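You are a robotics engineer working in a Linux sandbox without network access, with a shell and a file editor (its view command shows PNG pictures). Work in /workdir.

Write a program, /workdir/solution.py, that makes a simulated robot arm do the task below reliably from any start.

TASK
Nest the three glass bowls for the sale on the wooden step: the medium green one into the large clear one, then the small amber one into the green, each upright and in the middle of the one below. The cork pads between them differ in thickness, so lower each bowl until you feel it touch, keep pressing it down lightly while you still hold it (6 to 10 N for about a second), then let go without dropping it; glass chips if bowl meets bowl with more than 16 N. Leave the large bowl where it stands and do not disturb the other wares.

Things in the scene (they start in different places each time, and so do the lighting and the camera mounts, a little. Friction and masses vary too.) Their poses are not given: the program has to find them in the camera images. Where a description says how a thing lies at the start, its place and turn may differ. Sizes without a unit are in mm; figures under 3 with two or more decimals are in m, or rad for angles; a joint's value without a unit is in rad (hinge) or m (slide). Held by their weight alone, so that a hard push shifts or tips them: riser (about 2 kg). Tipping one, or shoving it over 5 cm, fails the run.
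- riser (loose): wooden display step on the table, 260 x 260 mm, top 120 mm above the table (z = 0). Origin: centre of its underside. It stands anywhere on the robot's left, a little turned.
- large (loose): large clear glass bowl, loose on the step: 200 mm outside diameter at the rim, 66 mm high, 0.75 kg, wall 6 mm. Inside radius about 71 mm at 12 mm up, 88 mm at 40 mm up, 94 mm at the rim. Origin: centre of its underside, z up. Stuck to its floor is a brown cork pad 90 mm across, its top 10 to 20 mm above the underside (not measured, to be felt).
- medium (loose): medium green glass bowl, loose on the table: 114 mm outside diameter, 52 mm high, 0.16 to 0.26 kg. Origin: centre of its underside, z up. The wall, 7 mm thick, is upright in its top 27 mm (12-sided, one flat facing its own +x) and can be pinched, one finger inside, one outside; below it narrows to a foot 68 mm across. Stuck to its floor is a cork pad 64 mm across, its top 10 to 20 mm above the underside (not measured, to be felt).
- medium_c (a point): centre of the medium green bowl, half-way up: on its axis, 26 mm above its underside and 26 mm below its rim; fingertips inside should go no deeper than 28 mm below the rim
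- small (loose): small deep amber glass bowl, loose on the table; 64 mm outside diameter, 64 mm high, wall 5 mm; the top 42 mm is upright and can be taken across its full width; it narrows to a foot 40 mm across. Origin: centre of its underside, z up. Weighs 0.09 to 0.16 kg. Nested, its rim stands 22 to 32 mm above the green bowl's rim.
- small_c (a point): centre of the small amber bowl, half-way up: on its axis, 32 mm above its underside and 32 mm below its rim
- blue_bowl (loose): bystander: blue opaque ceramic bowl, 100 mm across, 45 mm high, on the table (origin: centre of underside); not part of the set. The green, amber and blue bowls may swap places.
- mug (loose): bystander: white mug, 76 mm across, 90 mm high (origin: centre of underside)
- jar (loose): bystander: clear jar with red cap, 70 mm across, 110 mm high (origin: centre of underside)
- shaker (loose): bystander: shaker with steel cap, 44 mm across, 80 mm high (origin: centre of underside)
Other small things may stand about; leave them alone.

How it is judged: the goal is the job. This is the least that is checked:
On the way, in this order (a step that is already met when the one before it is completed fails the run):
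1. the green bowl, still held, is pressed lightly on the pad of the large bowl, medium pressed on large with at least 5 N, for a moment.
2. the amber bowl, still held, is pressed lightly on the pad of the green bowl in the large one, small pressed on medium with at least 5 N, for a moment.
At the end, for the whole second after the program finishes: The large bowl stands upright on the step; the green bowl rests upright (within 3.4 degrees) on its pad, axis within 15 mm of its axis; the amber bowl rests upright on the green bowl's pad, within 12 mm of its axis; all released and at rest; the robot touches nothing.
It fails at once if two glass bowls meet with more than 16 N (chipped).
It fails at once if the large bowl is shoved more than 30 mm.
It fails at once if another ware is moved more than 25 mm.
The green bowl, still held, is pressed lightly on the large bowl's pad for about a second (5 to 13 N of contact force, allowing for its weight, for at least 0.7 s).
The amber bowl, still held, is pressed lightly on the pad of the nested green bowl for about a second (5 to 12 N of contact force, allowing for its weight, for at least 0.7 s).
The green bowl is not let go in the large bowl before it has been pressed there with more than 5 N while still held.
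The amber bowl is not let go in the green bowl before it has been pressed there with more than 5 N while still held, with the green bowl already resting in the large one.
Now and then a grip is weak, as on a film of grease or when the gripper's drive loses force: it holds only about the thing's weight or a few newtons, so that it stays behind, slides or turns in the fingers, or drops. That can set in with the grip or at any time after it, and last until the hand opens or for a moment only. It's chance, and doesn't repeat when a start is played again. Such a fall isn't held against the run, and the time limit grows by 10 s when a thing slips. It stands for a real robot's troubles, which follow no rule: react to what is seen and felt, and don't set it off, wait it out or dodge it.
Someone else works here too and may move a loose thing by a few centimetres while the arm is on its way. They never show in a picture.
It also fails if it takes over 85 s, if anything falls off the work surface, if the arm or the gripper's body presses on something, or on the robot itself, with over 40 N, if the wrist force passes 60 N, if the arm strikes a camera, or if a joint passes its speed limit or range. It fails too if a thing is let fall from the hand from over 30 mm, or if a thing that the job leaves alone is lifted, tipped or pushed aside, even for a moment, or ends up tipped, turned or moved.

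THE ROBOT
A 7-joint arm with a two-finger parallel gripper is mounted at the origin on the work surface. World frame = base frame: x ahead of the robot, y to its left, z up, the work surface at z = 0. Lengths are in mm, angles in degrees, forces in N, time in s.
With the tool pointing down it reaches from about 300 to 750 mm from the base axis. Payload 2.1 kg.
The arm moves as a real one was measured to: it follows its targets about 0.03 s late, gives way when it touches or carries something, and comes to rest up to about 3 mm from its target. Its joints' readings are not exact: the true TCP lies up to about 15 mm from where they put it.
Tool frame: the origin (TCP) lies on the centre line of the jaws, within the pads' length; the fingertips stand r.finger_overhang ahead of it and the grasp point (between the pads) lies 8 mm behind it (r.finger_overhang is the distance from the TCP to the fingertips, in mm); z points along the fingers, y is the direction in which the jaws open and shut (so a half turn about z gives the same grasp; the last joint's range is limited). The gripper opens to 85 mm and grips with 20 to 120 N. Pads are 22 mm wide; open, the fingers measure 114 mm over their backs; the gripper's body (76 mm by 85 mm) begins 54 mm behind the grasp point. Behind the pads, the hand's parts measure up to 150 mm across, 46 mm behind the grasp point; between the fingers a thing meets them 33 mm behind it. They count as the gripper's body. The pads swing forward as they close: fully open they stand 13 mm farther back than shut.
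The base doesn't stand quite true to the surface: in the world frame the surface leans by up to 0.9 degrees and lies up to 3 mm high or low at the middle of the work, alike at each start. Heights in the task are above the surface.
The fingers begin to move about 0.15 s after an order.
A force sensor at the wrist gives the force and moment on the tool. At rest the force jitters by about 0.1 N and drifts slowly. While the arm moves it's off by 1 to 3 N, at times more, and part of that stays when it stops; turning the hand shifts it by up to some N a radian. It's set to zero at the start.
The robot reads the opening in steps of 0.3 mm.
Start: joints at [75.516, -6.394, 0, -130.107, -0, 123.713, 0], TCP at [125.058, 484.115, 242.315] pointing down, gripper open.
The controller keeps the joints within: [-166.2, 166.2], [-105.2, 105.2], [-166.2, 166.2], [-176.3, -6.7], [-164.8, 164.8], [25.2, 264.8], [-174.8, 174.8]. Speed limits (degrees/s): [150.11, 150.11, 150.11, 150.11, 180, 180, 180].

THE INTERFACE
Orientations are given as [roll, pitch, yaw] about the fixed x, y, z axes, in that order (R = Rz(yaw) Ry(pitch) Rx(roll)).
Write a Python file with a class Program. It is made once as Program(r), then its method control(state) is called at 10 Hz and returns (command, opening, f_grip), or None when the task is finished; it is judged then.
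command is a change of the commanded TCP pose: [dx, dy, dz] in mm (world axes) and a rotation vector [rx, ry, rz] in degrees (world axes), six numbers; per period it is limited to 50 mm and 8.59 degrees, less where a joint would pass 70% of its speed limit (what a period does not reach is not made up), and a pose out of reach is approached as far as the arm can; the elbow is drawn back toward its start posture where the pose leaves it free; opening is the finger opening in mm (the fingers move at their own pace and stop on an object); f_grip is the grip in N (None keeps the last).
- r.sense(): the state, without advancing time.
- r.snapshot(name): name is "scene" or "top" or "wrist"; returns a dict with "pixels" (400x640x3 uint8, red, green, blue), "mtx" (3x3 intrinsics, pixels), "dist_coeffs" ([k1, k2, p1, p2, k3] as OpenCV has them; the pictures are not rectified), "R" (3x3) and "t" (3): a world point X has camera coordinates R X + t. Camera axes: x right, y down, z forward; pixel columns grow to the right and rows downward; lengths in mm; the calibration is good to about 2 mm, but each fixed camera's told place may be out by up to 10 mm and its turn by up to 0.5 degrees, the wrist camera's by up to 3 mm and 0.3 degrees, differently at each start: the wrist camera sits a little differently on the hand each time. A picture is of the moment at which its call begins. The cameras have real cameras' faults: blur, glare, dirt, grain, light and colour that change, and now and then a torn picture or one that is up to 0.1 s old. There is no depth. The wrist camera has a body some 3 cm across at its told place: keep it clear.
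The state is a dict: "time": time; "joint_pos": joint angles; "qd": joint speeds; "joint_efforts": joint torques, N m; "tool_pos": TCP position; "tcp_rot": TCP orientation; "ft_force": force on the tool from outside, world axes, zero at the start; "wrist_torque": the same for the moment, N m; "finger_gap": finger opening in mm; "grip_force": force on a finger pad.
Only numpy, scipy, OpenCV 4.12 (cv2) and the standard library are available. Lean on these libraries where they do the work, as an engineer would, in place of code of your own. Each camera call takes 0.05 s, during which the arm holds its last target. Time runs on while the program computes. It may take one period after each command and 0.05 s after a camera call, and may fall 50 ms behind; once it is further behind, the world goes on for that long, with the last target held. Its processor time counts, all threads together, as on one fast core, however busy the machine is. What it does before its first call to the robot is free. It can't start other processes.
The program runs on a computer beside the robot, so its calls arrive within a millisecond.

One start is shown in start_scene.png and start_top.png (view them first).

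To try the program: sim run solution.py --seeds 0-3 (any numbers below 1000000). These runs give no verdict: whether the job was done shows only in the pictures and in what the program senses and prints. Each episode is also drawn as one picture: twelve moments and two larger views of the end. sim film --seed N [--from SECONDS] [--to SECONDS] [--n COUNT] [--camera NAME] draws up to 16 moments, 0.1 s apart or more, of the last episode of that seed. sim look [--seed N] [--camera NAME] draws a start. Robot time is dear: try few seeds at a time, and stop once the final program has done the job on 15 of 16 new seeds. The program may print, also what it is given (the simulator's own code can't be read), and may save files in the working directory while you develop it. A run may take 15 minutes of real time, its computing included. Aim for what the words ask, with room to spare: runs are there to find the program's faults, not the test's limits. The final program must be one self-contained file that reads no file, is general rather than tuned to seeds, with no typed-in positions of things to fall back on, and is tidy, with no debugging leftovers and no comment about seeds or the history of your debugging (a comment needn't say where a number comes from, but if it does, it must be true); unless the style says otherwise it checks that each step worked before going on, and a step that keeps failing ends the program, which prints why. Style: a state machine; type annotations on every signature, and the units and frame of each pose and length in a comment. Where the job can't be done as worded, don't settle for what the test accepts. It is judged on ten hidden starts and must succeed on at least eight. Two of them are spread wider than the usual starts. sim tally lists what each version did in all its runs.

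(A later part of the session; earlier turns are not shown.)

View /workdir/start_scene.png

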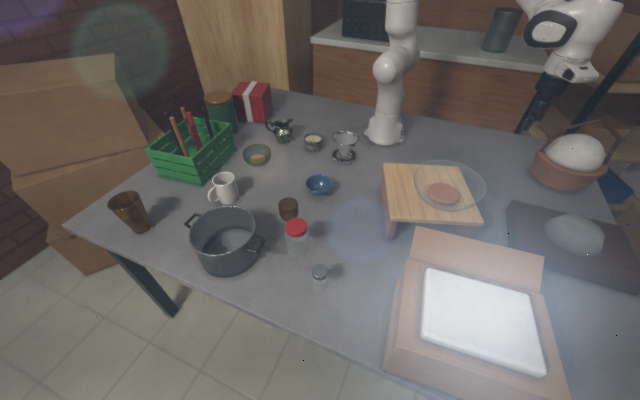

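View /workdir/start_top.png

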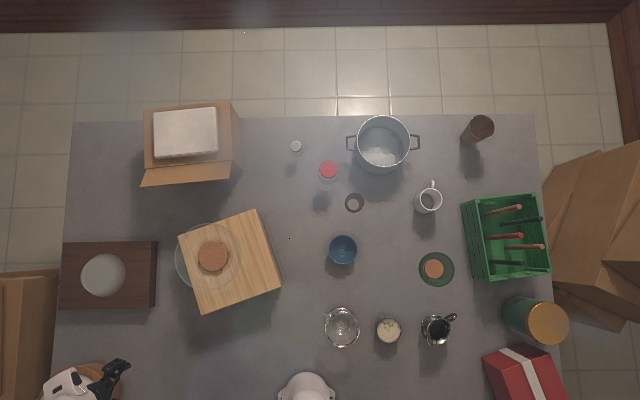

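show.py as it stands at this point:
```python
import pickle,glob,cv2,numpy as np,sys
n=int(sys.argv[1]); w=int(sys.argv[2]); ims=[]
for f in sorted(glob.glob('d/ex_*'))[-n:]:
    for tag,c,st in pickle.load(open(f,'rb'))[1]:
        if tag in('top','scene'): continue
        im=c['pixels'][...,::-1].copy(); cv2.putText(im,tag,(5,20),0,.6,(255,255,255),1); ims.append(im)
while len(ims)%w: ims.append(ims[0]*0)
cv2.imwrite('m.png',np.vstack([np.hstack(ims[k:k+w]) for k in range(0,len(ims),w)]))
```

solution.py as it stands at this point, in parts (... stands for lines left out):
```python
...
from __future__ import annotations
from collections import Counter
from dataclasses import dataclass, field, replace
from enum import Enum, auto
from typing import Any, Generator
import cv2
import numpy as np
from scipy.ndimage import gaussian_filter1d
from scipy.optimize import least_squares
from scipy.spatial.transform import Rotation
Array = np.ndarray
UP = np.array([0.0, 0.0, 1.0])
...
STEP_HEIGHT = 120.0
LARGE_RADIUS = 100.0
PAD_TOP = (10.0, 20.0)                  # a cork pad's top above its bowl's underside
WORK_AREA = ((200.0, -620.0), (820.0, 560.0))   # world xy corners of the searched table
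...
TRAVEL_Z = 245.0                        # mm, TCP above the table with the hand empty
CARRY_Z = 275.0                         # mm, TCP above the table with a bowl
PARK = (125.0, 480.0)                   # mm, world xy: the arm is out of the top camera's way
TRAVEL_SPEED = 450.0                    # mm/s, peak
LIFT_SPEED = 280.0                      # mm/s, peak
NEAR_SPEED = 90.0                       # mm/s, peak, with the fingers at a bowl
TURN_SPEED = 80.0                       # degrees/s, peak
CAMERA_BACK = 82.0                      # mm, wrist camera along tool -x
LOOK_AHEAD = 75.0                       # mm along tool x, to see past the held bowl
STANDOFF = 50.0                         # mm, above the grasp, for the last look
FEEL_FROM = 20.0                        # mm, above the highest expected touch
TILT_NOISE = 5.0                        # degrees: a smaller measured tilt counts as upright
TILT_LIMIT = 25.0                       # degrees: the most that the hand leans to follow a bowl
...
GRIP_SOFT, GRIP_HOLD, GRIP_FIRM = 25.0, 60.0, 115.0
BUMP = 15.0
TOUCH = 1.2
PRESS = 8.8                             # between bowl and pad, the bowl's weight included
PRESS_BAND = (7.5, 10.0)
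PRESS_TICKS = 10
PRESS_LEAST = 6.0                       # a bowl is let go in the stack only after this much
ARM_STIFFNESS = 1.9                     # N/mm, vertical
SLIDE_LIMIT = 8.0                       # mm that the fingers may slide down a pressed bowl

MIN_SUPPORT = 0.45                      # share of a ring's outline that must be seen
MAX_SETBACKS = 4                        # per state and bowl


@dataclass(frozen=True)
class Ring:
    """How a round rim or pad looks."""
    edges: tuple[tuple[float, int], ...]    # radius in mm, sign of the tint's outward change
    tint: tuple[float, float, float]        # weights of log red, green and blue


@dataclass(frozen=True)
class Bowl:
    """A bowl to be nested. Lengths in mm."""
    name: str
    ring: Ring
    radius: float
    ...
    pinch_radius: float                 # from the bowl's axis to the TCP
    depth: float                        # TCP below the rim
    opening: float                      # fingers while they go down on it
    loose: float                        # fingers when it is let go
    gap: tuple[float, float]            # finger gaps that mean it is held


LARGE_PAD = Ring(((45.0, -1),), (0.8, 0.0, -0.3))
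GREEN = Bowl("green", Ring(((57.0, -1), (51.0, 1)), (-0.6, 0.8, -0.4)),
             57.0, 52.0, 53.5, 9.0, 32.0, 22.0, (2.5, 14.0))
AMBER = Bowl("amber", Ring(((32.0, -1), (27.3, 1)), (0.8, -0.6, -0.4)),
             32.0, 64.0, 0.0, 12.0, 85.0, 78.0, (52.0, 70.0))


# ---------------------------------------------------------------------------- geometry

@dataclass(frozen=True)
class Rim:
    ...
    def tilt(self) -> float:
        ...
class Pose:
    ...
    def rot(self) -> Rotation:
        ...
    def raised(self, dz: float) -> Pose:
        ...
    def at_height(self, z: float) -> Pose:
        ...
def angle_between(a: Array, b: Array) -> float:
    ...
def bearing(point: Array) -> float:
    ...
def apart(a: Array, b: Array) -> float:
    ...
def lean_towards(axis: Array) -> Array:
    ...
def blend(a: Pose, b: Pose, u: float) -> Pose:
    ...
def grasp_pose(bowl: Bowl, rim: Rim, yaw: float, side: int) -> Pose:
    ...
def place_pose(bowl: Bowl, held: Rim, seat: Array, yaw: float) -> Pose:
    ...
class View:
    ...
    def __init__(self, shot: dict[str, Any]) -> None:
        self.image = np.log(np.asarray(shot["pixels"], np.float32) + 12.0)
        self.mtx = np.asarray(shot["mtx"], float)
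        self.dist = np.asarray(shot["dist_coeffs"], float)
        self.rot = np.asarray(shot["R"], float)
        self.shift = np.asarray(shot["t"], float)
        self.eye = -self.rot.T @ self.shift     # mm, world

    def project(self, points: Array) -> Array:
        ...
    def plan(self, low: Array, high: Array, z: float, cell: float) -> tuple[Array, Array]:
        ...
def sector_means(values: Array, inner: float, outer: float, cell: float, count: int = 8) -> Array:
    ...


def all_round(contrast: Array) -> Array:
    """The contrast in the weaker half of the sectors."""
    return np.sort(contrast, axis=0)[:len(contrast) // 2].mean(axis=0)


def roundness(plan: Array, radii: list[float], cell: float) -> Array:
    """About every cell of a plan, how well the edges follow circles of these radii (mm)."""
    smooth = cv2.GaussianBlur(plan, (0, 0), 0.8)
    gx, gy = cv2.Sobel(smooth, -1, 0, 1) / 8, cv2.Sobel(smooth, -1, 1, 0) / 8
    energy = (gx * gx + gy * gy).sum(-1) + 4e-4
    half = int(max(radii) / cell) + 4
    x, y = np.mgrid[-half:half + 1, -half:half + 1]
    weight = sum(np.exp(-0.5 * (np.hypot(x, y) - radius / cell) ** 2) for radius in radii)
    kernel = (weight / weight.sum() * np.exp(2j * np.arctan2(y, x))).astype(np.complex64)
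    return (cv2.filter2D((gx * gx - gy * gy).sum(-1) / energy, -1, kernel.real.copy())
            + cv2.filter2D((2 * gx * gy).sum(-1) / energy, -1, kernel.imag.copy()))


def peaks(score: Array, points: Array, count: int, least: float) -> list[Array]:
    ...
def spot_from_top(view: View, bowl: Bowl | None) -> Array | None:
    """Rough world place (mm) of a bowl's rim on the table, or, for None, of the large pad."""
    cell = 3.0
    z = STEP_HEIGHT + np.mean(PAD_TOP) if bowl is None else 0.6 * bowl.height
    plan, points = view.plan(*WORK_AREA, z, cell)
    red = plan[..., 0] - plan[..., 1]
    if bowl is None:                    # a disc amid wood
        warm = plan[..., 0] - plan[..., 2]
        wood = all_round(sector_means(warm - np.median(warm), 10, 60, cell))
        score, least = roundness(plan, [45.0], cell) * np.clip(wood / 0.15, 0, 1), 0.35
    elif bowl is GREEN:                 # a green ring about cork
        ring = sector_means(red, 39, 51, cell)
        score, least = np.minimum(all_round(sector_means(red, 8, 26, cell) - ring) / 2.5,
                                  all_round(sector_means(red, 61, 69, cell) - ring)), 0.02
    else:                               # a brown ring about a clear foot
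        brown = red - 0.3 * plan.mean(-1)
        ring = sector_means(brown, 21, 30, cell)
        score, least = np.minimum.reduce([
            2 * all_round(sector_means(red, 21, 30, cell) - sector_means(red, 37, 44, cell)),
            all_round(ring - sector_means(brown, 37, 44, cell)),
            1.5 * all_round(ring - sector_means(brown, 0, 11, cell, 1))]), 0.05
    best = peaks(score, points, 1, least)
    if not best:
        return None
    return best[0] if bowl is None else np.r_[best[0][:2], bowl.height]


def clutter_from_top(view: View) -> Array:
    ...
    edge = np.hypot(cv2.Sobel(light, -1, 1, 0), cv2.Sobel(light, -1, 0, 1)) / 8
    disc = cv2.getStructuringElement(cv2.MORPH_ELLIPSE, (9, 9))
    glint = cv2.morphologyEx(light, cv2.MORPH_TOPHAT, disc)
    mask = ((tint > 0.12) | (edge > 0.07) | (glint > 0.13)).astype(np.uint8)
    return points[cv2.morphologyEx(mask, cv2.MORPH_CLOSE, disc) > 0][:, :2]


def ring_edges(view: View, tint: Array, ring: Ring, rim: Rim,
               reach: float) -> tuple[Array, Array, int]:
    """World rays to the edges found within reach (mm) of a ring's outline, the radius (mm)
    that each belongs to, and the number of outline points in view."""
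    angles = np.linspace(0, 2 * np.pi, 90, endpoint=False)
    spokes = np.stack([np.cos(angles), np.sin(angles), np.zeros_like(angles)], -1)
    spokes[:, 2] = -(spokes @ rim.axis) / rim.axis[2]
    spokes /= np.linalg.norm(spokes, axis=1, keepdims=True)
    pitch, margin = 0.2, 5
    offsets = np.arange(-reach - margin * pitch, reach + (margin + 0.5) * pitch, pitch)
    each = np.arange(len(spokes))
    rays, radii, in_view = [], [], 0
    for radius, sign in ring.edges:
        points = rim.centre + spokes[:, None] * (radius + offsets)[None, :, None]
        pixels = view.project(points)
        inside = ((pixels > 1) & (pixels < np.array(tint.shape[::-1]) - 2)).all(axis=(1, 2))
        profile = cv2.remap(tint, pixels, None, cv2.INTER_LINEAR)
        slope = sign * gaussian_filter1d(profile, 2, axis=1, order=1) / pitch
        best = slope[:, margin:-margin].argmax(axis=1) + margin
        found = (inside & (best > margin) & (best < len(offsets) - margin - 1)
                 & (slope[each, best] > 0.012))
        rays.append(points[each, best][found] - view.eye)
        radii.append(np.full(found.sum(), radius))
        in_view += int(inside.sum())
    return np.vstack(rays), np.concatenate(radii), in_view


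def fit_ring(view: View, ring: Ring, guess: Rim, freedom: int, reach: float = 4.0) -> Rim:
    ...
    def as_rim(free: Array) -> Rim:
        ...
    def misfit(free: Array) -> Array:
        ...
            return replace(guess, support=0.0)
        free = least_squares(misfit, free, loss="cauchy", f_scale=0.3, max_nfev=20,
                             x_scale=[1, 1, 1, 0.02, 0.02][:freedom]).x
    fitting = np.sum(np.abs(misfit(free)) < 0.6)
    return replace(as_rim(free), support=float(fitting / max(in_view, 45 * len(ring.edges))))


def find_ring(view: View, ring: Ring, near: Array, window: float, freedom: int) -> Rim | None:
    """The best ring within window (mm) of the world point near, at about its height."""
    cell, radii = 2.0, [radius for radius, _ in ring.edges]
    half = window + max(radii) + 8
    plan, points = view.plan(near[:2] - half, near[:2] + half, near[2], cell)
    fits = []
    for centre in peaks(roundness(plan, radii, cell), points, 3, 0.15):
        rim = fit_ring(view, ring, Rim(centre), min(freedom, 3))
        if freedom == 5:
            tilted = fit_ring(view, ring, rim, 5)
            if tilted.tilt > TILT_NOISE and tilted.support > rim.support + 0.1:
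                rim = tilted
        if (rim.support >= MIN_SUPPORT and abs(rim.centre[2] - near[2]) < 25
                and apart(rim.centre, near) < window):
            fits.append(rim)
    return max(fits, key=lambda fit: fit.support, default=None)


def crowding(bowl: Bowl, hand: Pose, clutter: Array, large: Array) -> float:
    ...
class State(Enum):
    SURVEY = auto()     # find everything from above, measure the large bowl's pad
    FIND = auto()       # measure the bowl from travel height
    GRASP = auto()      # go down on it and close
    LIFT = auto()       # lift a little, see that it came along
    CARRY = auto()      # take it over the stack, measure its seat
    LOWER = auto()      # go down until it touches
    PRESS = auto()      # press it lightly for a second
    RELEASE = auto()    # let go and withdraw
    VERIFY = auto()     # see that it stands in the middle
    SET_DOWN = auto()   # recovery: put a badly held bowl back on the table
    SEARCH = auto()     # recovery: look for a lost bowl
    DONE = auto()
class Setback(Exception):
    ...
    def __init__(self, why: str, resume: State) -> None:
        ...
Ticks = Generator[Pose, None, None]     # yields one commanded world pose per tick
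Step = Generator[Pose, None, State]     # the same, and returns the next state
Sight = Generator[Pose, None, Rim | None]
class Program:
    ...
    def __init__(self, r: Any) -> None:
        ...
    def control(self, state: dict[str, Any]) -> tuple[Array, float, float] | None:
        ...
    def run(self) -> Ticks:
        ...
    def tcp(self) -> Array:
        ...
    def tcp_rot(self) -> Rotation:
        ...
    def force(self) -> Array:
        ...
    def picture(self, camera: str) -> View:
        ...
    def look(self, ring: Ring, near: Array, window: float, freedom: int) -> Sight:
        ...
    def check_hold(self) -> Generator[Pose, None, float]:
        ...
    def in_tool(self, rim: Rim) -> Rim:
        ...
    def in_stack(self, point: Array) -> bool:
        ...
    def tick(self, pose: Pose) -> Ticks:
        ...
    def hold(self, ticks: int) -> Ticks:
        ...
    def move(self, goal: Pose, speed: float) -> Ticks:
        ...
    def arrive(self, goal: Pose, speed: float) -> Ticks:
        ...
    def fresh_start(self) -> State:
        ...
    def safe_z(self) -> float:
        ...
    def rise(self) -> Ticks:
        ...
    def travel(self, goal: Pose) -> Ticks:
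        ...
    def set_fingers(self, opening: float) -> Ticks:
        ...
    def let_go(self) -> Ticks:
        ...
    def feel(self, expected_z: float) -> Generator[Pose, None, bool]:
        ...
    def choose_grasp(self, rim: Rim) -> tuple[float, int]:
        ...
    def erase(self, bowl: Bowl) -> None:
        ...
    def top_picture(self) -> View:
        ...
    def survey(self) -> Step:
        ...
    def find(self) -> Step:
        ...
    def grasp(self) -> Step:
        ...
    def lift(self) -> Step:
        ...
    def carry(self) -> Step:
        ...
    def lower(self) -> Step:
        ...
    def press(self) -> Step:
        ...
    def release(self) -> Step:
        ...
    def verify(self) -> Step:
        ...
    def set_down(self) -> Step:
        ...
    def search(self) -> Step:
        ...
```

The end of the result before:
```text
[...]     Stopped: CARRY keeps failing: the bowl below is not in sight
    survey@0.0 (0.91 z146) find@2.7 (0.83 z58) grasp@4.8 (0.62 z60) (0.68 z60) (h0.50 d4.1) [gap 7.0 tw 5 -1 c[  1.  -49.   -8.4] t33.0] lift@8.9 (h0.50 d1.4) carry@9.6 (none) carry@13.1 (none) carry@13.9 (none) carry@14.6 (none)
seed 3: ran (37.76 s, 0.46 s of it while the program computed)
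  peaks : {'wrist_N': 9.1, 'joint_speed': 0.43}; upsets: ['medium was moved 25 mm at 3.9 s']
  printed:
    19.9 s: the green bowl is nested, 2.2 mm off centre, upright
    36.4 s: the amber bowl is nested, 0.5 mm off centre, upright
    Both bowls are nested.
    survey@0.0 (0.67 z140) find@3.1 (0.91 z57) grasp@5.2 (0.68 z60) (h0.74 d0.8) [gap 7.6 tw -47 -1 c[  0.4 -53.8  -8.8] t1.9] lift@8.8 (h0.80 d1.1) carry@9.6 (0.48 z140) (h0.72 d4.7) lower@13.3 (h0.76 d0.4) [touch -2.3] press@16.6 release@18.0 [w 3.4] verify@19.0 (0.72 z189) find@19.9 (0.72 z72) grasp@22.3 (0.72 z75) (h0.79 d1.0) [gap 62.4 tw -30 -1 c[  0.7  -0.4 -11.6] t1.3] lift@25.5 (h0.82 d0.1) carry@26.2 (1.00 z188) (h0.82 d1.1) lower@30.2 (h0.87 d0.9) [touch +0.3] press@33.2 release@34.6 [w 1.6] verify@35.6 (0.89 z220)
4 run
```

```bash
cd /workdir; cat > show.py <<'E'
import pickle,glob,cv2,numpy as np,sys
w=int(sys.argv[2]); ims=[]; pat=sys.argv[3].split(',') if len(sys.argv)>3 else ['']
fs=sorted(glob.glob('d/ex_*'))
for i in sys.argv[1].split(','):
    L,S=pickle.load(open(fs[int(i)],'rb')); print(i,L[-1]['time'])
    for tag,c,st in S:
        if tag in('top','scene') or not any(p in tag for p in pat): continue
        im=c['pixels'][...,::-1].copy(); cv2.putText(im,i+' '+tag,(5,20),0,.6,(255,255,255),1); ims.append(im)
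ims=ims[:20]
while len(ims)%w: ims.append(ims[0]*0)
cv2.imwrite('m.png',np.vstack([np.hstack(ims[k:k+w]) for k in range(0,len(ims),w)]))
E
python3 show.py " -1,-2,-3,-4" 3 "survey,lift green,carry green 13.0,carry green 12"
```

View /workdir/m.png

```text
 -1 36.4083
-2 37.3
-3 34.125
-4 15.375
```

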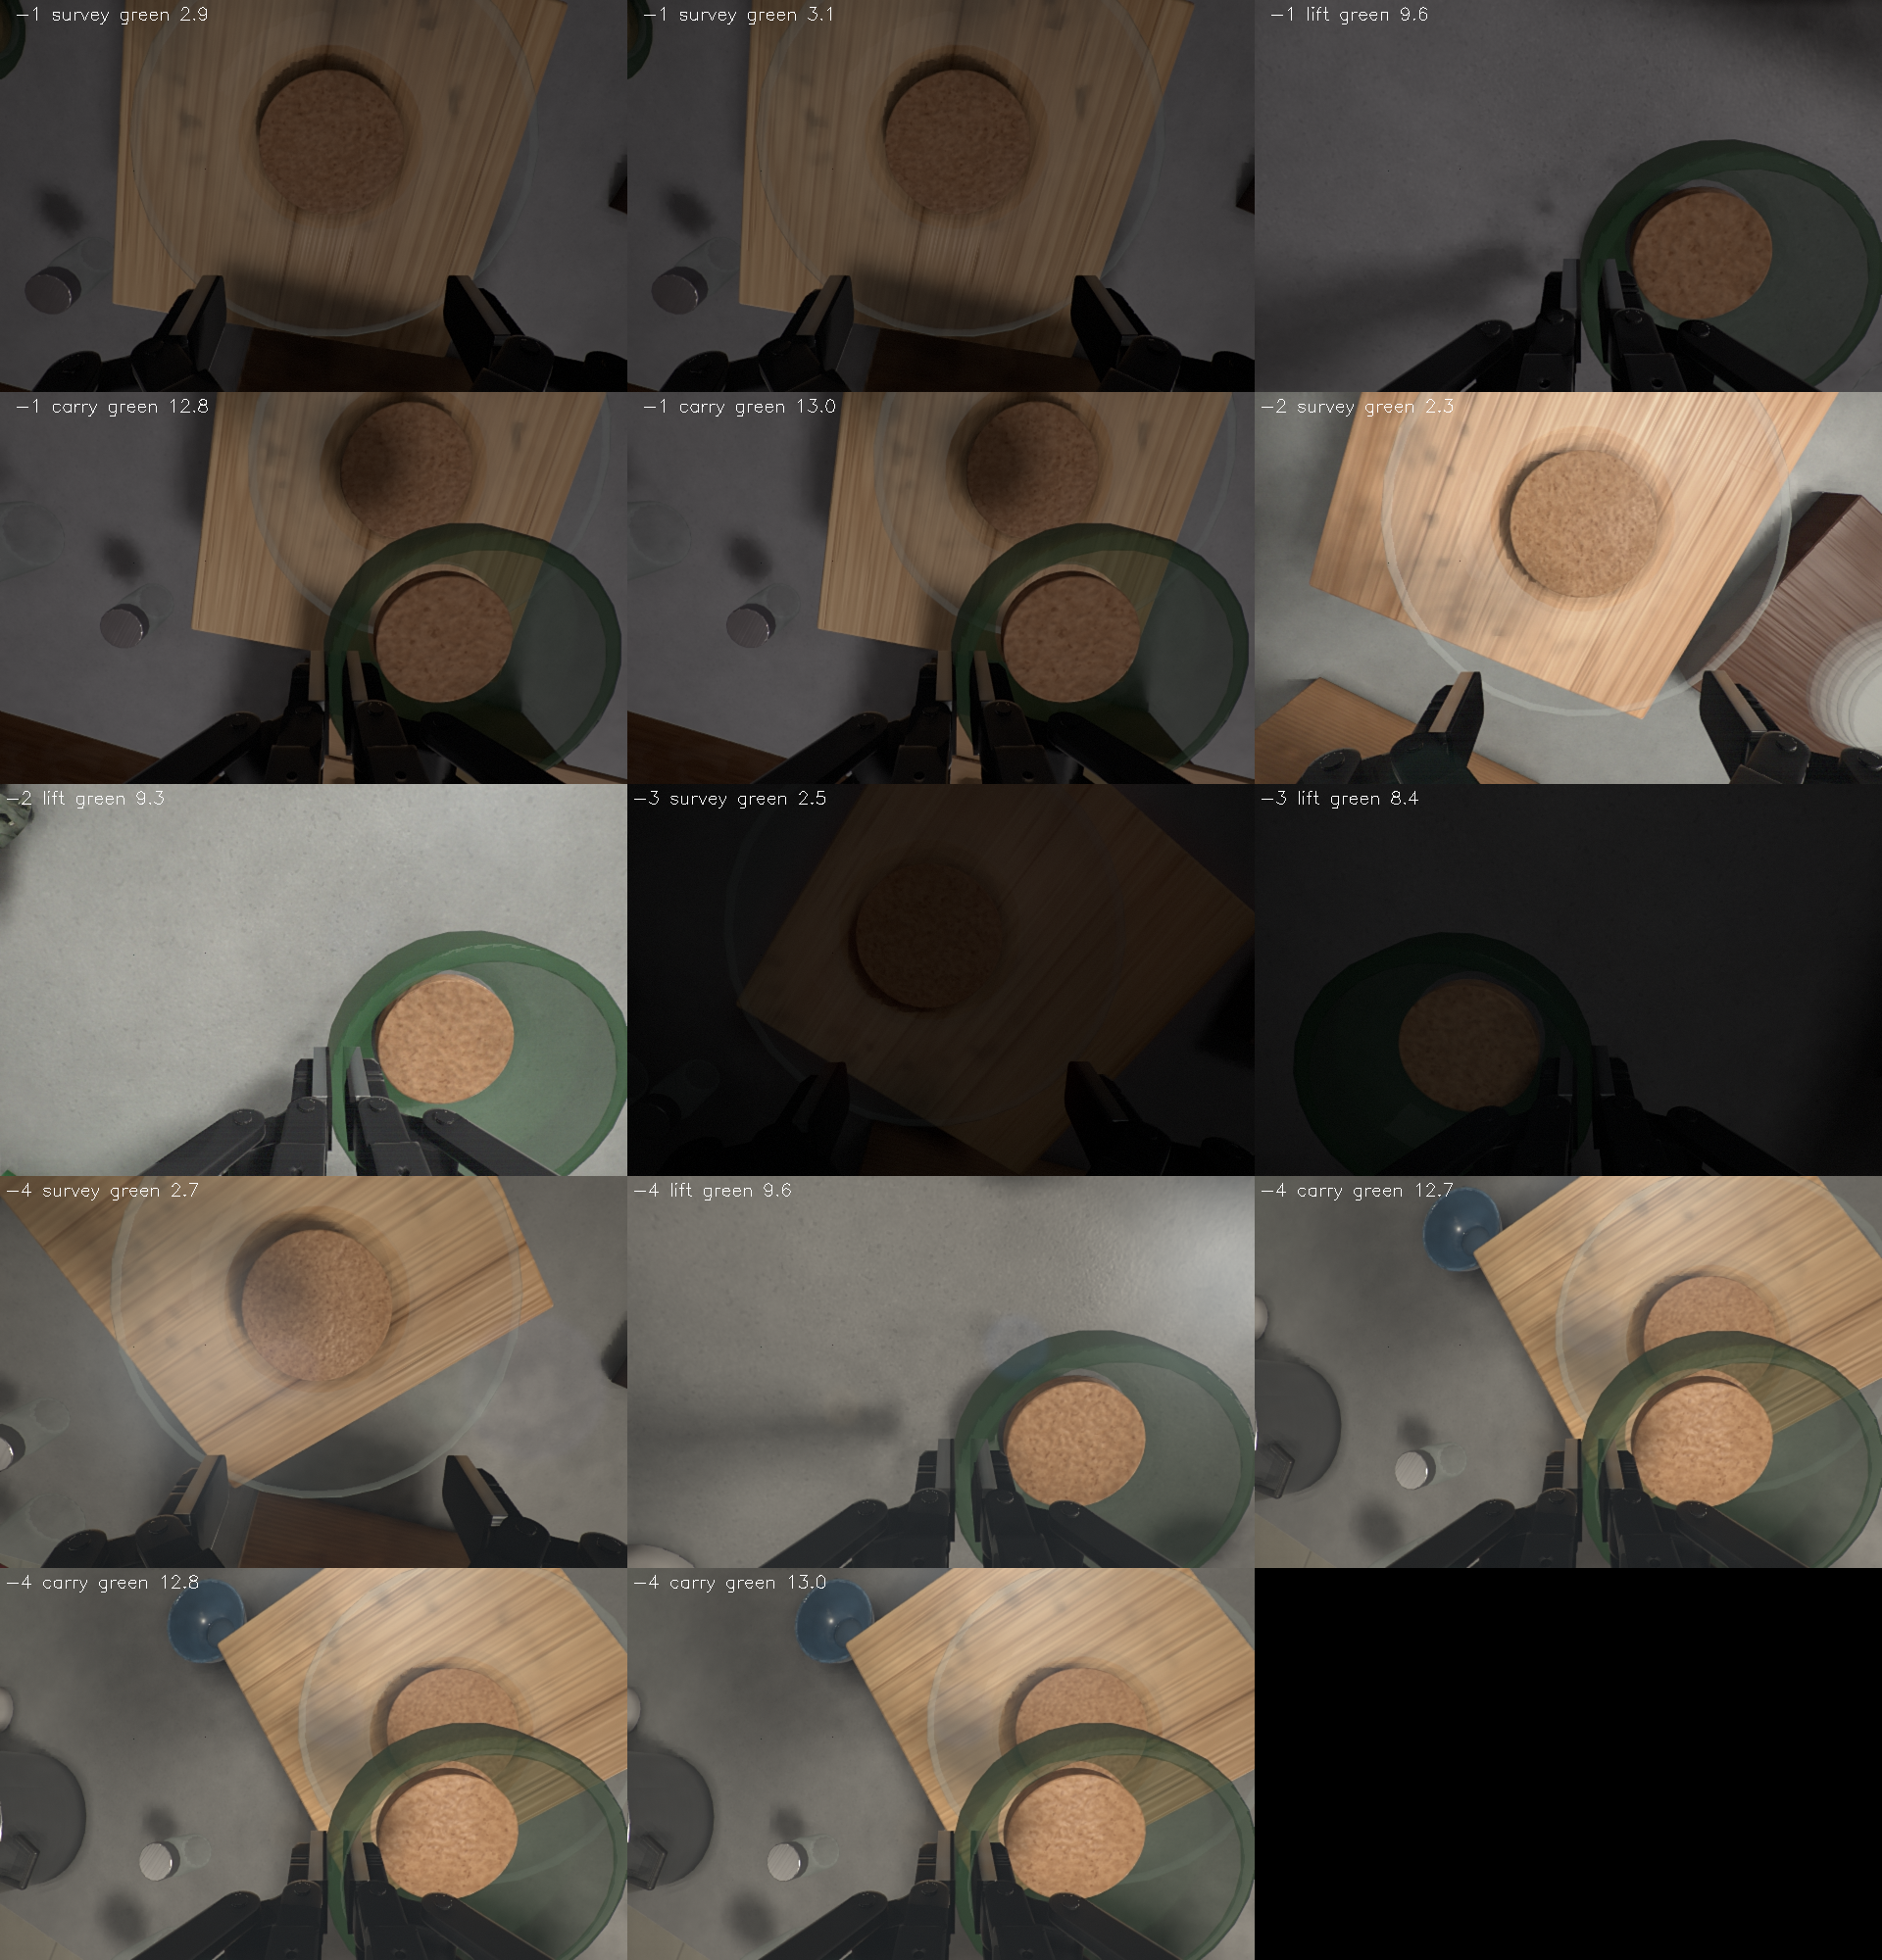

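```bash
cd /workdir; python3 - <<'E'
s=open('solution.py').read()
def rep(a,b):
    global s
    assert s.count(a)==1,a
    s=s.replace(a,b)
rep('''    """How a round rim or pad looks."""
    edges: tuple[tuple[float, int], ...]    # radius in mm, sign of the tint's outward change
    tint: tuple[float, float, float]        # weights of log red, green and blue
''','''    """How a round rim or pad looks."""
    radii: tuple[float, ...]                # mm: the outer edge, then a rim's inner edge
    wall: float                             # mm of upright glass wall below the outer edge
    tint: tuple[float, ...] | None          # weights of log RGB that a rim stands out in
''')
rep('Ring(((45.0, -1),), (0.8, 0.0, -0.3))','Ring((45.0,), 0.0, None)')
rep('Ring(((57.0, -1), (51.0, 1)), (-0.6, 0.8, -0.4))','Ring((57.0, 51.0), 27.0, (-0.6, 0.8, -0.4))')
rep('Ring(((32.0, -1), (27.3, 1)), (0.8, -0.6, -0.4))','Ring((32.0, 27.3), 42.0, (0.8, -0.6, -0.4))')
rep('''        self.image = np.log(np.asarray(shot["pixels"], np.float32) + 12.0)
''','''        pixels = np.asarray(shot["pixels"], np.float32)
        self.image = np.log(pixels + np.float32(2.0 + 0.1 * pixels.mean()))
''')
a=s.index('def ring_edges'); b=s.index('def find_ring')
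s=s[:a]+'''def ring_edges(view: View, image: Array, ring: Ring, rim: Rim,
               reach: float) -> tuple[Array, Array, int]:
    """The edges found within reach (mm) of a ring's outline: world rays to them, the circle
    that each belongs to (radius and drop below the rim, mm), and the outline points in view."""
    angles = np.linspace(0, 2 * np.pi, 90, endpoint=False)
    spokes = np.stack([np.cos(angles), np.sin(angles), np.zeros_like(angles)], -1)
    spokes[:, 2] = -(spokes @ rim.axis) / rim.axis[2]
    spokes /= np.linalg.norm(spokes, axis=1, keepdims=True)
    pitch, margin = 0.2, 5
    offsets = np.arange(-reach - margin * pitch, reach + (margin + 0.5) * pitch, pitch)
    each = np.arange(len(spokes))
    rays, circles, in_view = [], [], 0
    for radius, outer in zip(ring.radii, (True, False)):
        # Where the wall faces the camera, the outline is the wall's lower end.
        drop = ring.wall * (outer & (spokes @ (view.eye - rim.centre) > radius))
        centres = rim.centre - np.outer(drop, rim.axis)
        points = centres[:, None] + spokes[:, None] * (radius + offsets)[None, :, None]
        pixels = view.project(points)
        inside = ((pixels > 1) & (pixels < np.array(image.shape[1::-1]) - 2)).all(axis=(1, 2))
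        profile = cv2.remap(image, pixels, None, cv2.INTER_LINEAR)
        slope = gaussian_filter1d(profile, 2, axis=1, order=1) / pitch
        if ring.tint is None:
            slope = np.linalg.norm(slope, axis=-1)
        else:
            slope = slope @ np.array(ring.tint) * (-1 if outer else 1)
        best = slope[:, margin:-margin].argmax(axis=1) + margin
        found = (inside & (best > margin) & (best < len(offsets) - margin - 1)
                 & (slope[each, best] > 0.012))
        rays.append(points[each, best][found] - view.eye)
        circles.append(np.c_[np.full(len(drop), radius), drop][found])
        in_view += int(inside.sum())
    return np.vstack(rays), np.vstack(circles), in_view


def fit_ring(view: View, ring: Ring, guess: Rim, freedom: int) -> Rim:
    """Fit a ring of known size to the picture's edges, from a guess good to a few mm.
    freedom is 2 for world xy only, 3 for height too, and 5 for tilt too."""
    image = cv2.GaussianBlur(view.image, (0, 0), 0.8)
    start = np.r_[guess.centre, guess.axis[:2] / guess.axis[2]]
    scale = np.array([1, 1, 1, 0.02, 0.02])[:freedom]

    def as_rim(free: Array) -> Rim:
        full = np.r_[free, start[freedom:], 1.0]
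        return Rim(full[:3], full[3:] / np.linalg.norm(full[3:]))

    def misfit(free: Array) -> Array:
        rim = as_rim(free)
        centres = rim.centre - np.outer(circles[:, 1], rim.axis)
        hits = view.eye + rays * ((centres - view.eye) @ rim.axis / (rays @ rim.axis))[:, None]
        return np.linalg.norm(hits - centres, axis=1) - circles[:, 0]

    free = start[:freedom]
    for reach in (5.0 if ring.wall else 3.0, 3.0, 2.0):
        rays, circles, in_view = ring_edges(view, image, ring, as_rim(free), reach)
        if len(rays) < 20:
            return replace(guess, support=0.0)
        free = least_squares(misfit, free, bounds=(free - 12 * scale, free + 12 * scale),
                             loss="cauchy", f_scale=0.15 * reach, x_scale=scale, max_nfev=12).x
    fitting = np.sum(np.abs(misfit(free)) < 0.6)
    return replace(as_rim(free), support=float(fitting / max(in_view, 45 * len(ring.radii))))


'''+s[b:]
rep('''    cell, radii = 2.0, [radius for radius, _ in ring.edges]
    half = window + max(radii) + 8''','''    cell = 2.0
    half = window + max(ring.radii) + 8''')
rep('roundness(plan, radii, cell), points','roundness(plan, ring.radii, cell), points')
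rep('radii: list[float]','radii: tuple[float, ...]'); rep('[45.0], cell','LARGE_PAD.radii, cell')
open('solution.py','w').write(s)
E
cat > t8.py <<'E'
from solution import *
import solution,pickle,glob,sys,time
np.set_printoptions(precision=1,suppress=True,linewidth=200)
LR=Ring((100.,94.),0.,(-.6,0,1.))
for f in sorted(glob.glob('d/ex_*'))[-4:]:
    L,S=pickle.load(open(f,'rb')); print(); pad=None
    for tag,c,st in S:
        if tag=='top': continue
        v=View(c); k,b,t=tag.split(); B=GREEN if b=='green' else AMBER; p=st['tool_pos']; R=Rotation.from_euler('xyz',st['tcp_rot'],degrees=True)
        o=f'{tag:20s}'
        def d(r): return 'none' if r is None else f'{r.centre} {r.support:.2f} '
        if k=='survey':
            r=find_ring(v,LARGE_PAD,np.r_[(p+R.apply([-45,0,0]))[:2],135],70,3); pad=r.centre; o+=d(r)
            z=find_ring(v,LR,pad+[0,0,51],30,3); o+=d(z); lz=z.centre if z else pad+[0,0,51]
        if k in('carry','lower') and B is GREEN: o+=d(find_ring(v,LARGE_PAD,pad,60,2))+d(find_ring(v,LR,lz,60,2))
        if st['grip_force']>5:
            rs=[fit_ring(v,B.ring,Rim(p+R.apply([0,s*B.pinch_radius,-B.depth])),5) for s in(1,-1)]; r=max(rs,key=lambda r:r.support)
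            o+=f' held {R.inv().apply(r.centre-p)} {np.degrees(R.inv().apply(r.axis))[:2]} {r.support:.2f}'
        elif k in('find','grasp','verify'):
            r=find_ring(v,B.ring,np.r_[p[:2],B.height+5+(0 if k!='verify' else 140)],90,5); o+=d(r)
            if r: r=fit_ring(v,B.ring,r,5); o+=d(r)+str(np.degrees(r.axis[:2]))
        print(o)
E
python3 t8.py
```

```text

survey green 2.7    [538.6 201.3 146.3] 0.84 [538.6 201.9 192.5] 0.52 
find green 4.8      [ 637.7 -138.5   57.3] 0.97 [ 637.5 -138.4   56.9] 0.97 [-1.4  0.7]
grasp green 6.0     [ 653.7 -146.4   59.8] 0.72 [ 653.5 -146.1   59.6] 0.79 [-1.2  0.7]
grasp green 6.9     [ 653.6 -146.6   59.9] 0.78 [ 653.3 -146.3   59.7] 0.86 [-1.3  0.9]
grasp green 8.1     [ 653.2 -146.2   60.5] 0.87 [ 652.9 -146.    60.5] 0.96 [-1.3  0.9]
grasp green 8.9      held [  6.1 -54.3  -9.8] [-1.5 -0.2] 0.88
lift green 9.6       held [  6.1 -54.4  -9.6] [-1.5 -0.3] 0.87
carry green 12.7    nonenone held [  1.  -46.8 -10.2] [-22.7  25.5] 0.56
carry green 12.8    nonenone held [  1.2 -46.4 -11. ] [-21.2  26.5] 0.58
carry green 13.0    nonenone held [  1.9 -50.7  -8. ] [-20.9  14.7] 0.52
carry green 13.4    nonenone held [  1.1 -47.1  -9.5] [-22.9  25. ] 0.57
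carry green 13.6    nonenone held [  1.8 -50.4  -8.1] [-21.5  15.6] 0.55
carry green 13.7    nonenone held [  1.9 -50.6  -8.2] [-20.8  14.9] 0.55
carry green 14.2    nonenone held [  1.9 -50.3  -8.2] [-21.2  15.8] 0.53
carry green 14.3    nonenone held [  1.3 -47.5  -9.6] [-22.3  24.1] 0.55
carry green 14.5    nonenone held [  1.1 -46.8 -10.3] [-22.5  25.6] 0.58
carry green 14.9    nonenone held [  0.9 -46.5 -10.4] [-22.6  26.3] 0.56
carry green 15.1    nonenone held [  1.9 -50.4  -8. ] [-21.3  15.7] 0.54
carry green 15.2    nonenone held [  1.1 -47.1  -9.7] [-22.8  25.1] 0.56

survey green 2.5    [518.6 195.3 144.7] 0.69 [518.1 195.3 194. ] 0.47 
find green 4.2      [ 567.7 -130.6   56.8] 0.87 [ 567.4 -130.6   56.2] 0.95 [-1.9  0.6]
grasp green 5.6     [ 566.4 -129.1   59.2] 0.75 [ 566.  -129.1   58.7] 0.84 [-1.8  0.4]
grasp green 6.9     [ 566.  -128.7   59.8] 0.86 [ 565.7 -128.7   59.4] 0.96 [-1.6  0.4]
grasp green 7.7      held [ 3.8 54.8 -9.5] [-1.8 -0.1] 0.91
lift green 8.4       held [ 3.8 54.9 -8.9] [-1.7  0.1] 0.90
carry green 11.3    [519.7 194.5 144.7] 0.67 none held [ 3.9 54.9 -8.9] [-1.9  0.1] 0.89
carry green 11.4    [519.7 194.5 144.7] 0.61 none held [ 3.9 54.8 -8.9] [-1.9 -0. ] 0.88
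lower green 12.9    nonenone held [ 3.8 54.8 -9. ] [-2.   0.1] 0.89
verify green 18.0   [520.8 194.7 194.6] 0.72 [520.4 194.6 193.6] 0.86 [-2.1 -0.2]
find amber 20.3     [ 488.1 -293.4   64.1] 0.65 [ 486.4 -292.3   67.1] 0.82 [-2.2  1.5]
grasp amber 21.6    [ 486.9 -291.1   68.9] 0.72 [ 485.7 -290.4   69.8] 0.91 [-1.9  1.2]
grasp amber 22.8    [ 486.5 -290.5   70.3] 0.72 [ 485.5 -289.9   70.4] 0.89 [-1.8  1.1]
grasp amber 23.6     held [  0.8   1.6 -10.7] [-2.2 -0.2] 0.93
lift amber 24.3      held [  0.8   1.6 -10.7] [-2.2 -0. ] 0.93
carry amber 28.0     held [  1.    1.5 -10.4] [-2.1 -0.2] 0.82
carry amber 28.0     held [  0.9   1.5 -10.4] [-2.1 -0.2] 0.84
lower amber 29.5     held [  0.8   1.5 -10.7] [-2.  -0.2] 0.89
verify amber 34.1   [522.6 193.6 222.5] 0.69 [521.5 193.4 223.4] 0.80 [-2.1  0.1]

survey green 2.3    [447.5 338.4 143.1] 0.67 [447.4 338.1 192. ] 0.49 
find green 5.2      [ 440.6 -322.5   54.9] 0.89 [ 440.4 -322.3   54.4] 0.94 [-1.2  1. ]
grasp green 6.5     [ 440.4 -320.4   57.2] 0.78 [ 440.1 -320.1   57. ] 0.87 [-1.1  1.3]
grasp green 7.8     [ 440.2 -319.8   57.8] 0.85 [ 440.1 -319.5   57.6] 0.94 [-1.   1.1]
grasp green 8.6      held [  3.1 -54.7  -9.7] [-1.7 -0.5] 0.86
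lift green 9.3       held [  3.1 -54.8  -9.5] [-1.7 -0.5] 0.84
carry green 13.4    [448.4 336.7 143.1] 0.66 none held [  3.1 -54.8  -9.6] [-1.7 -0.8] 0.88
carry green 13.6    [448.4 336.6 143.1] 0.64 none held [  3.1 -54.7  -9.6] [-1.7 -0.7] 0.89
carry green 13.8    [448.5 336.7 143.1] 0.66 none held [  3.1 -54.8  -9.6] [-1.7 -0.8] 0.88
carry green 13.9    [448.4 336.7 143.1] 0.63 none held [  3.1 -54.7  -9.6] [-1.7 -0.6] 0.89
lower green 15.4    nonenone held [  3.1 -54.8  -9.6] [-1.8 -0.7] 0.90
verify green 20.4   [450.6 336.4 190.3] 0.82 [450.1 336.4 190. ] 0.91 [-1.9 -0.1]
find amber 22.8     [ 677.9 -250.9   69.9] 0.72 [ 676.2 -250.5   72.4] 0.84 [-2.3  1.2]
grasp amber 23.9    [ 676.2 -247.9   74.1] 0.73 [ 675.4 -247.8   74.3] 0.91 [-2.2  1.1]
grasp amber 25.2    [ 676.2 -247.3   74.7] 0.78 [ 675.1 -247.    74.9] 0.99 [-2.   1.1]
grasp amber 25.9     held [  0.6  -1.5 -10.7] [-2. -1.] 0.93
lift amber 26.7      held [  0.7  -1.5 -10.6] [-2. -1.] 0.93
carry amber 30.6     held [  0.7  -1.5 -10.6] [-1.9 -1. ] 0.89
carry amber 30.6     held [  0.7  -1.5 -10.7] [-1.9 -1. ] 0.88
lower amber 31.9     held [  0.7  -1.5 -10.8] [-1.9 -1.1] 0.88
verify amber 37.3   [453.2 334.5 215.6] 0.74 [453.  334.5 215. ] 0.93 [-2.2 -0.4]

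survey green 2.9    [533.9 206.4 127.6] 0.51 none
survey green 3.1    [533.9 206.4 128.4] 0.51 none
find green 5.2      [553.8 -89.   56.7] 0.96 [553.6 -88.9  56.1] 1.00 [-1.3  0.8]
grasp green 6.8     [553.7 -87.1  59.3] 0.74 [553.4 -87.   58.6] 0.83 [-1.2  0.5]
grasp green 8.1     [553.3 -86.5  60.3] 0.86 [553.2 -86.5  59.6] 0.94 [-1.1  0.7]
grasp green 8.8      held [  0.6 -54.   -9. ] [-1.3  0.7] 0.84
lift green 9.6       held [  0.6 -54.2  -7.9] [-1.3 -0.4] 0.81
carry green 12.8    nonenone held [ -2.4 -53.9  -4.1] [-1.9 -1.4] 0.83
carry green 13.0    nonenone held [ -2.4 -53.9  -4.2] [-2.  -1.4] 0.83
carry green 13.1    nonenone held [ -2.4 -53.9  -4.1] [-2.  -1.3] 0.82
carry green 13.3    nonenone held [ -2.4 -53.9  -4. ] [-1.8 -1.2] 0.85
lower green 14.7    nonenone held [ -2.7 -53.8  -4.5] [-1.8 -1.3] 0.83
verify green 19.9   [543.6 210.9 188.5] 0.82 [543.2 211.  188.6] 0.83 [-1.6  0.7]
find amber 22.3     [ 545.5 -433.8   68.3] 0.63 [ 544.6 -432.1   70.4] 0.78 [-1.4  2.3]
grasp amber 23.5    [ 545.7 -431.4   72.2] 0.72 [ 545.  -430.3   72.9] 0.91 [-1.3  1.8]
grasp amber 24.7    [ 545.7 -430.6   73.4] 0.77 [ 545.  -429.7   73.6] 0.93 [-1.3  1.6]
grasp amber 25.5     held [  1.1  -0.5 -11.2] [-2.   0.5] 0.91
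lift amber 26.2      held [  1.1  -0.5 -11.1] [-2.1  0.5] 0.91
carry amber 30.2     held [  1.4  -0.6 -10.9] [-1.8  0.4] 0.83
carry amber 30.2     held [  1.4  -0.5 -10.8] [-2.   0.5] 0.83
lower amber 31.6     held [  1.3  -0.5 -11. ] [-1.8  0.7] 0.91
verify amber 36.4   [545.3 210.6 217.4] 0.79 [544.4 210.2 218.3] 0.93 [-2. -0.]
```

```bash
cd /workdir; cat > t9.py <<'E'
from solution import *
import pickle,glob
rows=[]
fs=sorted(glob.glob('d/ex_*'))
for f,c0,ts in zip(fs[-4:],([538.6,201.3,146.3],[518.6,195.3,144.7],[447.5,338.4,143.1],[540.5,210,140]),(['2.7'],['2.5','11.3'],['2.3','13.4'],['2.9','12.8'])):
    L,S=pickle.load(open(f,'rb'))
    for tag,c,st in S:
        if tag.split()[-1] in ts:
            v=View(c); a=np.radians(np.arange(0,360,.6)); r=np.arange(36,58,.2)
            Q=np.array(c0)+np.stack([np.outer(r,np.cos(a)),np.outer(r,np.sin(a)),np.zeros((len(r),len(a)))],-1)
            im=cv2.remap(cv2.GaussianBlur(v.image,(0,0),.8),v.project(Q),None,cv2.INTER_CUBIC); im-=np.median(im[:30],(0,1))
            g=lambda x,k:np.dstack([np.clip(128+k*x,0,255)]*3)
            rows.append(np.hstack([np.clip(128+200*im[...,::-1],0,255),g(im[...,0]-im[...,1],900),g(im[...,1]-im[...,2],700)]))
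cv2.imwrite('m.png',np.vstack(rows))
L,S=pickle.load(open(fs[-1],'rb'))
for l in L:
    if 7.9<l['time']<14: print('%.1f %.1f %.1f'%(l['time'],l['finger_gap'],l['grip_force']),l['tool_pos'].round(),l['wrist_torque'].round(2))
E
python3 t9.py
```

View /workdir/m.png

```text
8.0 31.9 0.0 [ 507. -114.   51.] [ 0.02 -0.1  -0.  ]
8.1 31.9 0.0 [ 507. -113.   50.] [ 0.02 -0.1  -0.01]
8.2 31.9 0.0 [ 507. -113.   50.] [ 0.02 -0.1  -0.01]
8.3 26.0 0.0 [ 507. -113.   50.] [ 0.01 -0.09  0.  ]
8.4 11.2 0.0 [ 507. -113.   50.] [ 0.02 -0.09 -0.01]
8.5 8.7 24.2 [ 507. -113.   51.] [ 0.07 -0.1   0.01]
8.6 8.7 24.2 [ 507. -113.   50.] [ 0.05 -0.06  0.02]
8.7 7.6 56.8 [ 507. -114.   51.] [ 0.05 -0.16 -0.01]
8.8 7.6 56.8 [ 507. -114.   51.] [ 0.06 -0.14 -0.01]
9.0 7.6 56.3 [ 507. -114.   51.] [ 0.05 -0.07  0.01]
9.1 7.6 56.3 [ 507. -114.   55.] [-0.05  0.03 -0.01]
9.2 7.6 56.3 [ 508. -114.   63.] [-0.06 -0.01 -0.01]
9.3 7.6 56.4 [ 507. -114.   66.] [-0.06 -0.01 -0.  ]
9.4 7.6 56.3 [ 506. -113.   64.] [-0.05  0.05 -0.  ]
9.5 7.6 56.3 [ 506. -113.   63.] [-0.05  0.02 -0.01]
9.6 7.6 56.3 [ 506. -113.   63.] [-0.06  0.01  0.  ]
9.7 7.6 56.3 [ 506. -113.   64.] [-0.06  0.02 -0.  ]
9.8 7.6 56.3 [ 507. -114.   69.] [-0.07 -0.01 -0.  ]
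9.9 7.6 56.3 [ 508. -114.   83.] [-0.06 -0.   -0.  ]
10.0 7.6 56.3 [ 508. -114.  104.] [-0.07 -0.02 -0.01]
10.1 7.6 56.3 [ 508. -114.  127.] [-0.06 -0.01 -0.01]
10.2 7.6 56.3 [ 508. -113.  152.] [-0.07  0.01 -0.01]
10.3 7.6 56.3 [ 508. -113.  178.] [-0.05 -0.02 -0.01]
10.4 7.6 56.3 [ 508. -113.  205.] [-0.06 -0.01 -0.01]
10.5 7.6 56.3 [ 508. -113.  229.] [-0.06  0.    0.  ]
10.6 7.6 56.3 [ 507. -113.  250.] [-0.06 -0.    0.  ]
10.7 7.6 56.3 [ 507. -113.  266.] [-0.06 -0.   -0.  ]
10.8 7.6 56.3 [ 507. -113.  277.] [-0.06 -0.   -0.01]
10.9 7.6 56.3 [ 507. -113.  282.] [-0.06  0.01 -0.01]
11.0 7.6 56.3 [ 507. -112.  282.] [-0.14  0.01 -0.  ]
11.1 7.6 56.3 [ 510. -107.  281.] [-0.16  0.12  0.01]
11.2 7.6 56.3 [518. -97. 281.] [-0.17  0.06 -0.01]
11.3 7.6 56.3 [530. -82. 281.] [-0.14 -0.01 -0.01]
11.4 7.6 56.3 [542. -63. 280.] [-0.16  0.01 -0.01]
11.5 5.6 65.6 [557. -41. 281.] [-0.23  0.61  0.31]
11.6 5.6 64.2 [570. -14. 280.] [-0.14 -0.02 -0.01]
11.7 5.6 64.1 [584.  15. 280.] [-0.16 -0.08 -0.01]
11.8 5.6 64.1 [596.  46. 280.] [-0.14 -0.08 -0.01]
11.9 5.6 64.1 [606.  77. 280.] [-0.13 -0.1   0.01]
12.0 5.6 64.1 [614. 107. 280.] [-0.11 -0.11 -0.01]
12.1 5.6 64.1 [620. 134. 280.] [-0.07 -0.11 -0.  ]
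12.2 5.6 64.1 [624. 157. 280.] [-0.05 -0.11 -0.01]
12.3 5.6 64.1 [627. 175. 280.] [-0.03 -0.12 -0.01]
12.4 5.6 64.1 [628. 186. 280.] [-0.01 -0.11 -0.01]
12.5 5.6 64.1 [629. 191. 281.] [ 0.01 -0.11 -0.01]
12.6 5.6 64.1 [629. 191. 281.] [-0.07 -0.12 -0.02]
12.7 5.6 64.1 [630. 189. 281.] [-0.18 -0.11 -0.01]
12.8 5.6 64.1 [630. 189. 280.] [-0.11 -0.12 -0.02]
13.0 5.6 64.1 [630. 190. 280.] [-0.08 -0.1  -0.01]
13.1 5.6 64.1 [630. 189. 280.] [-0.12 -0.1  -0.01]
13.3 5.6 64.1 [630. 190. 280.] [-0.09 -0.1   0.  ]
13.4 3.9 118.6 [628. 189. 280.] [-0.04 -0.27 -0.02]
13.5 3.9 118.6 [617. 183. 280.] [-0.03 -0.33 -0.01]
13.6 3.9 118.6 [596. 175. 282.] [-0.09 -0.18 -0.  ]
13.7 3.9 118.6 [573. 166. 284.] [-0.14  0.04  0.01]
13.8 3.9 118.6 [561. 162. 284.] [-0.18  0.13  0.  ]
13.9 3.9 118.7 [561. 161. 280.] [-0.13 -0.05 -0.  ]
[ WARN:0@0.595] global loadsave.cpp:1063 imwrite_ Unsupported depth image for selected encoder is fallbacked to CV_8U.
```

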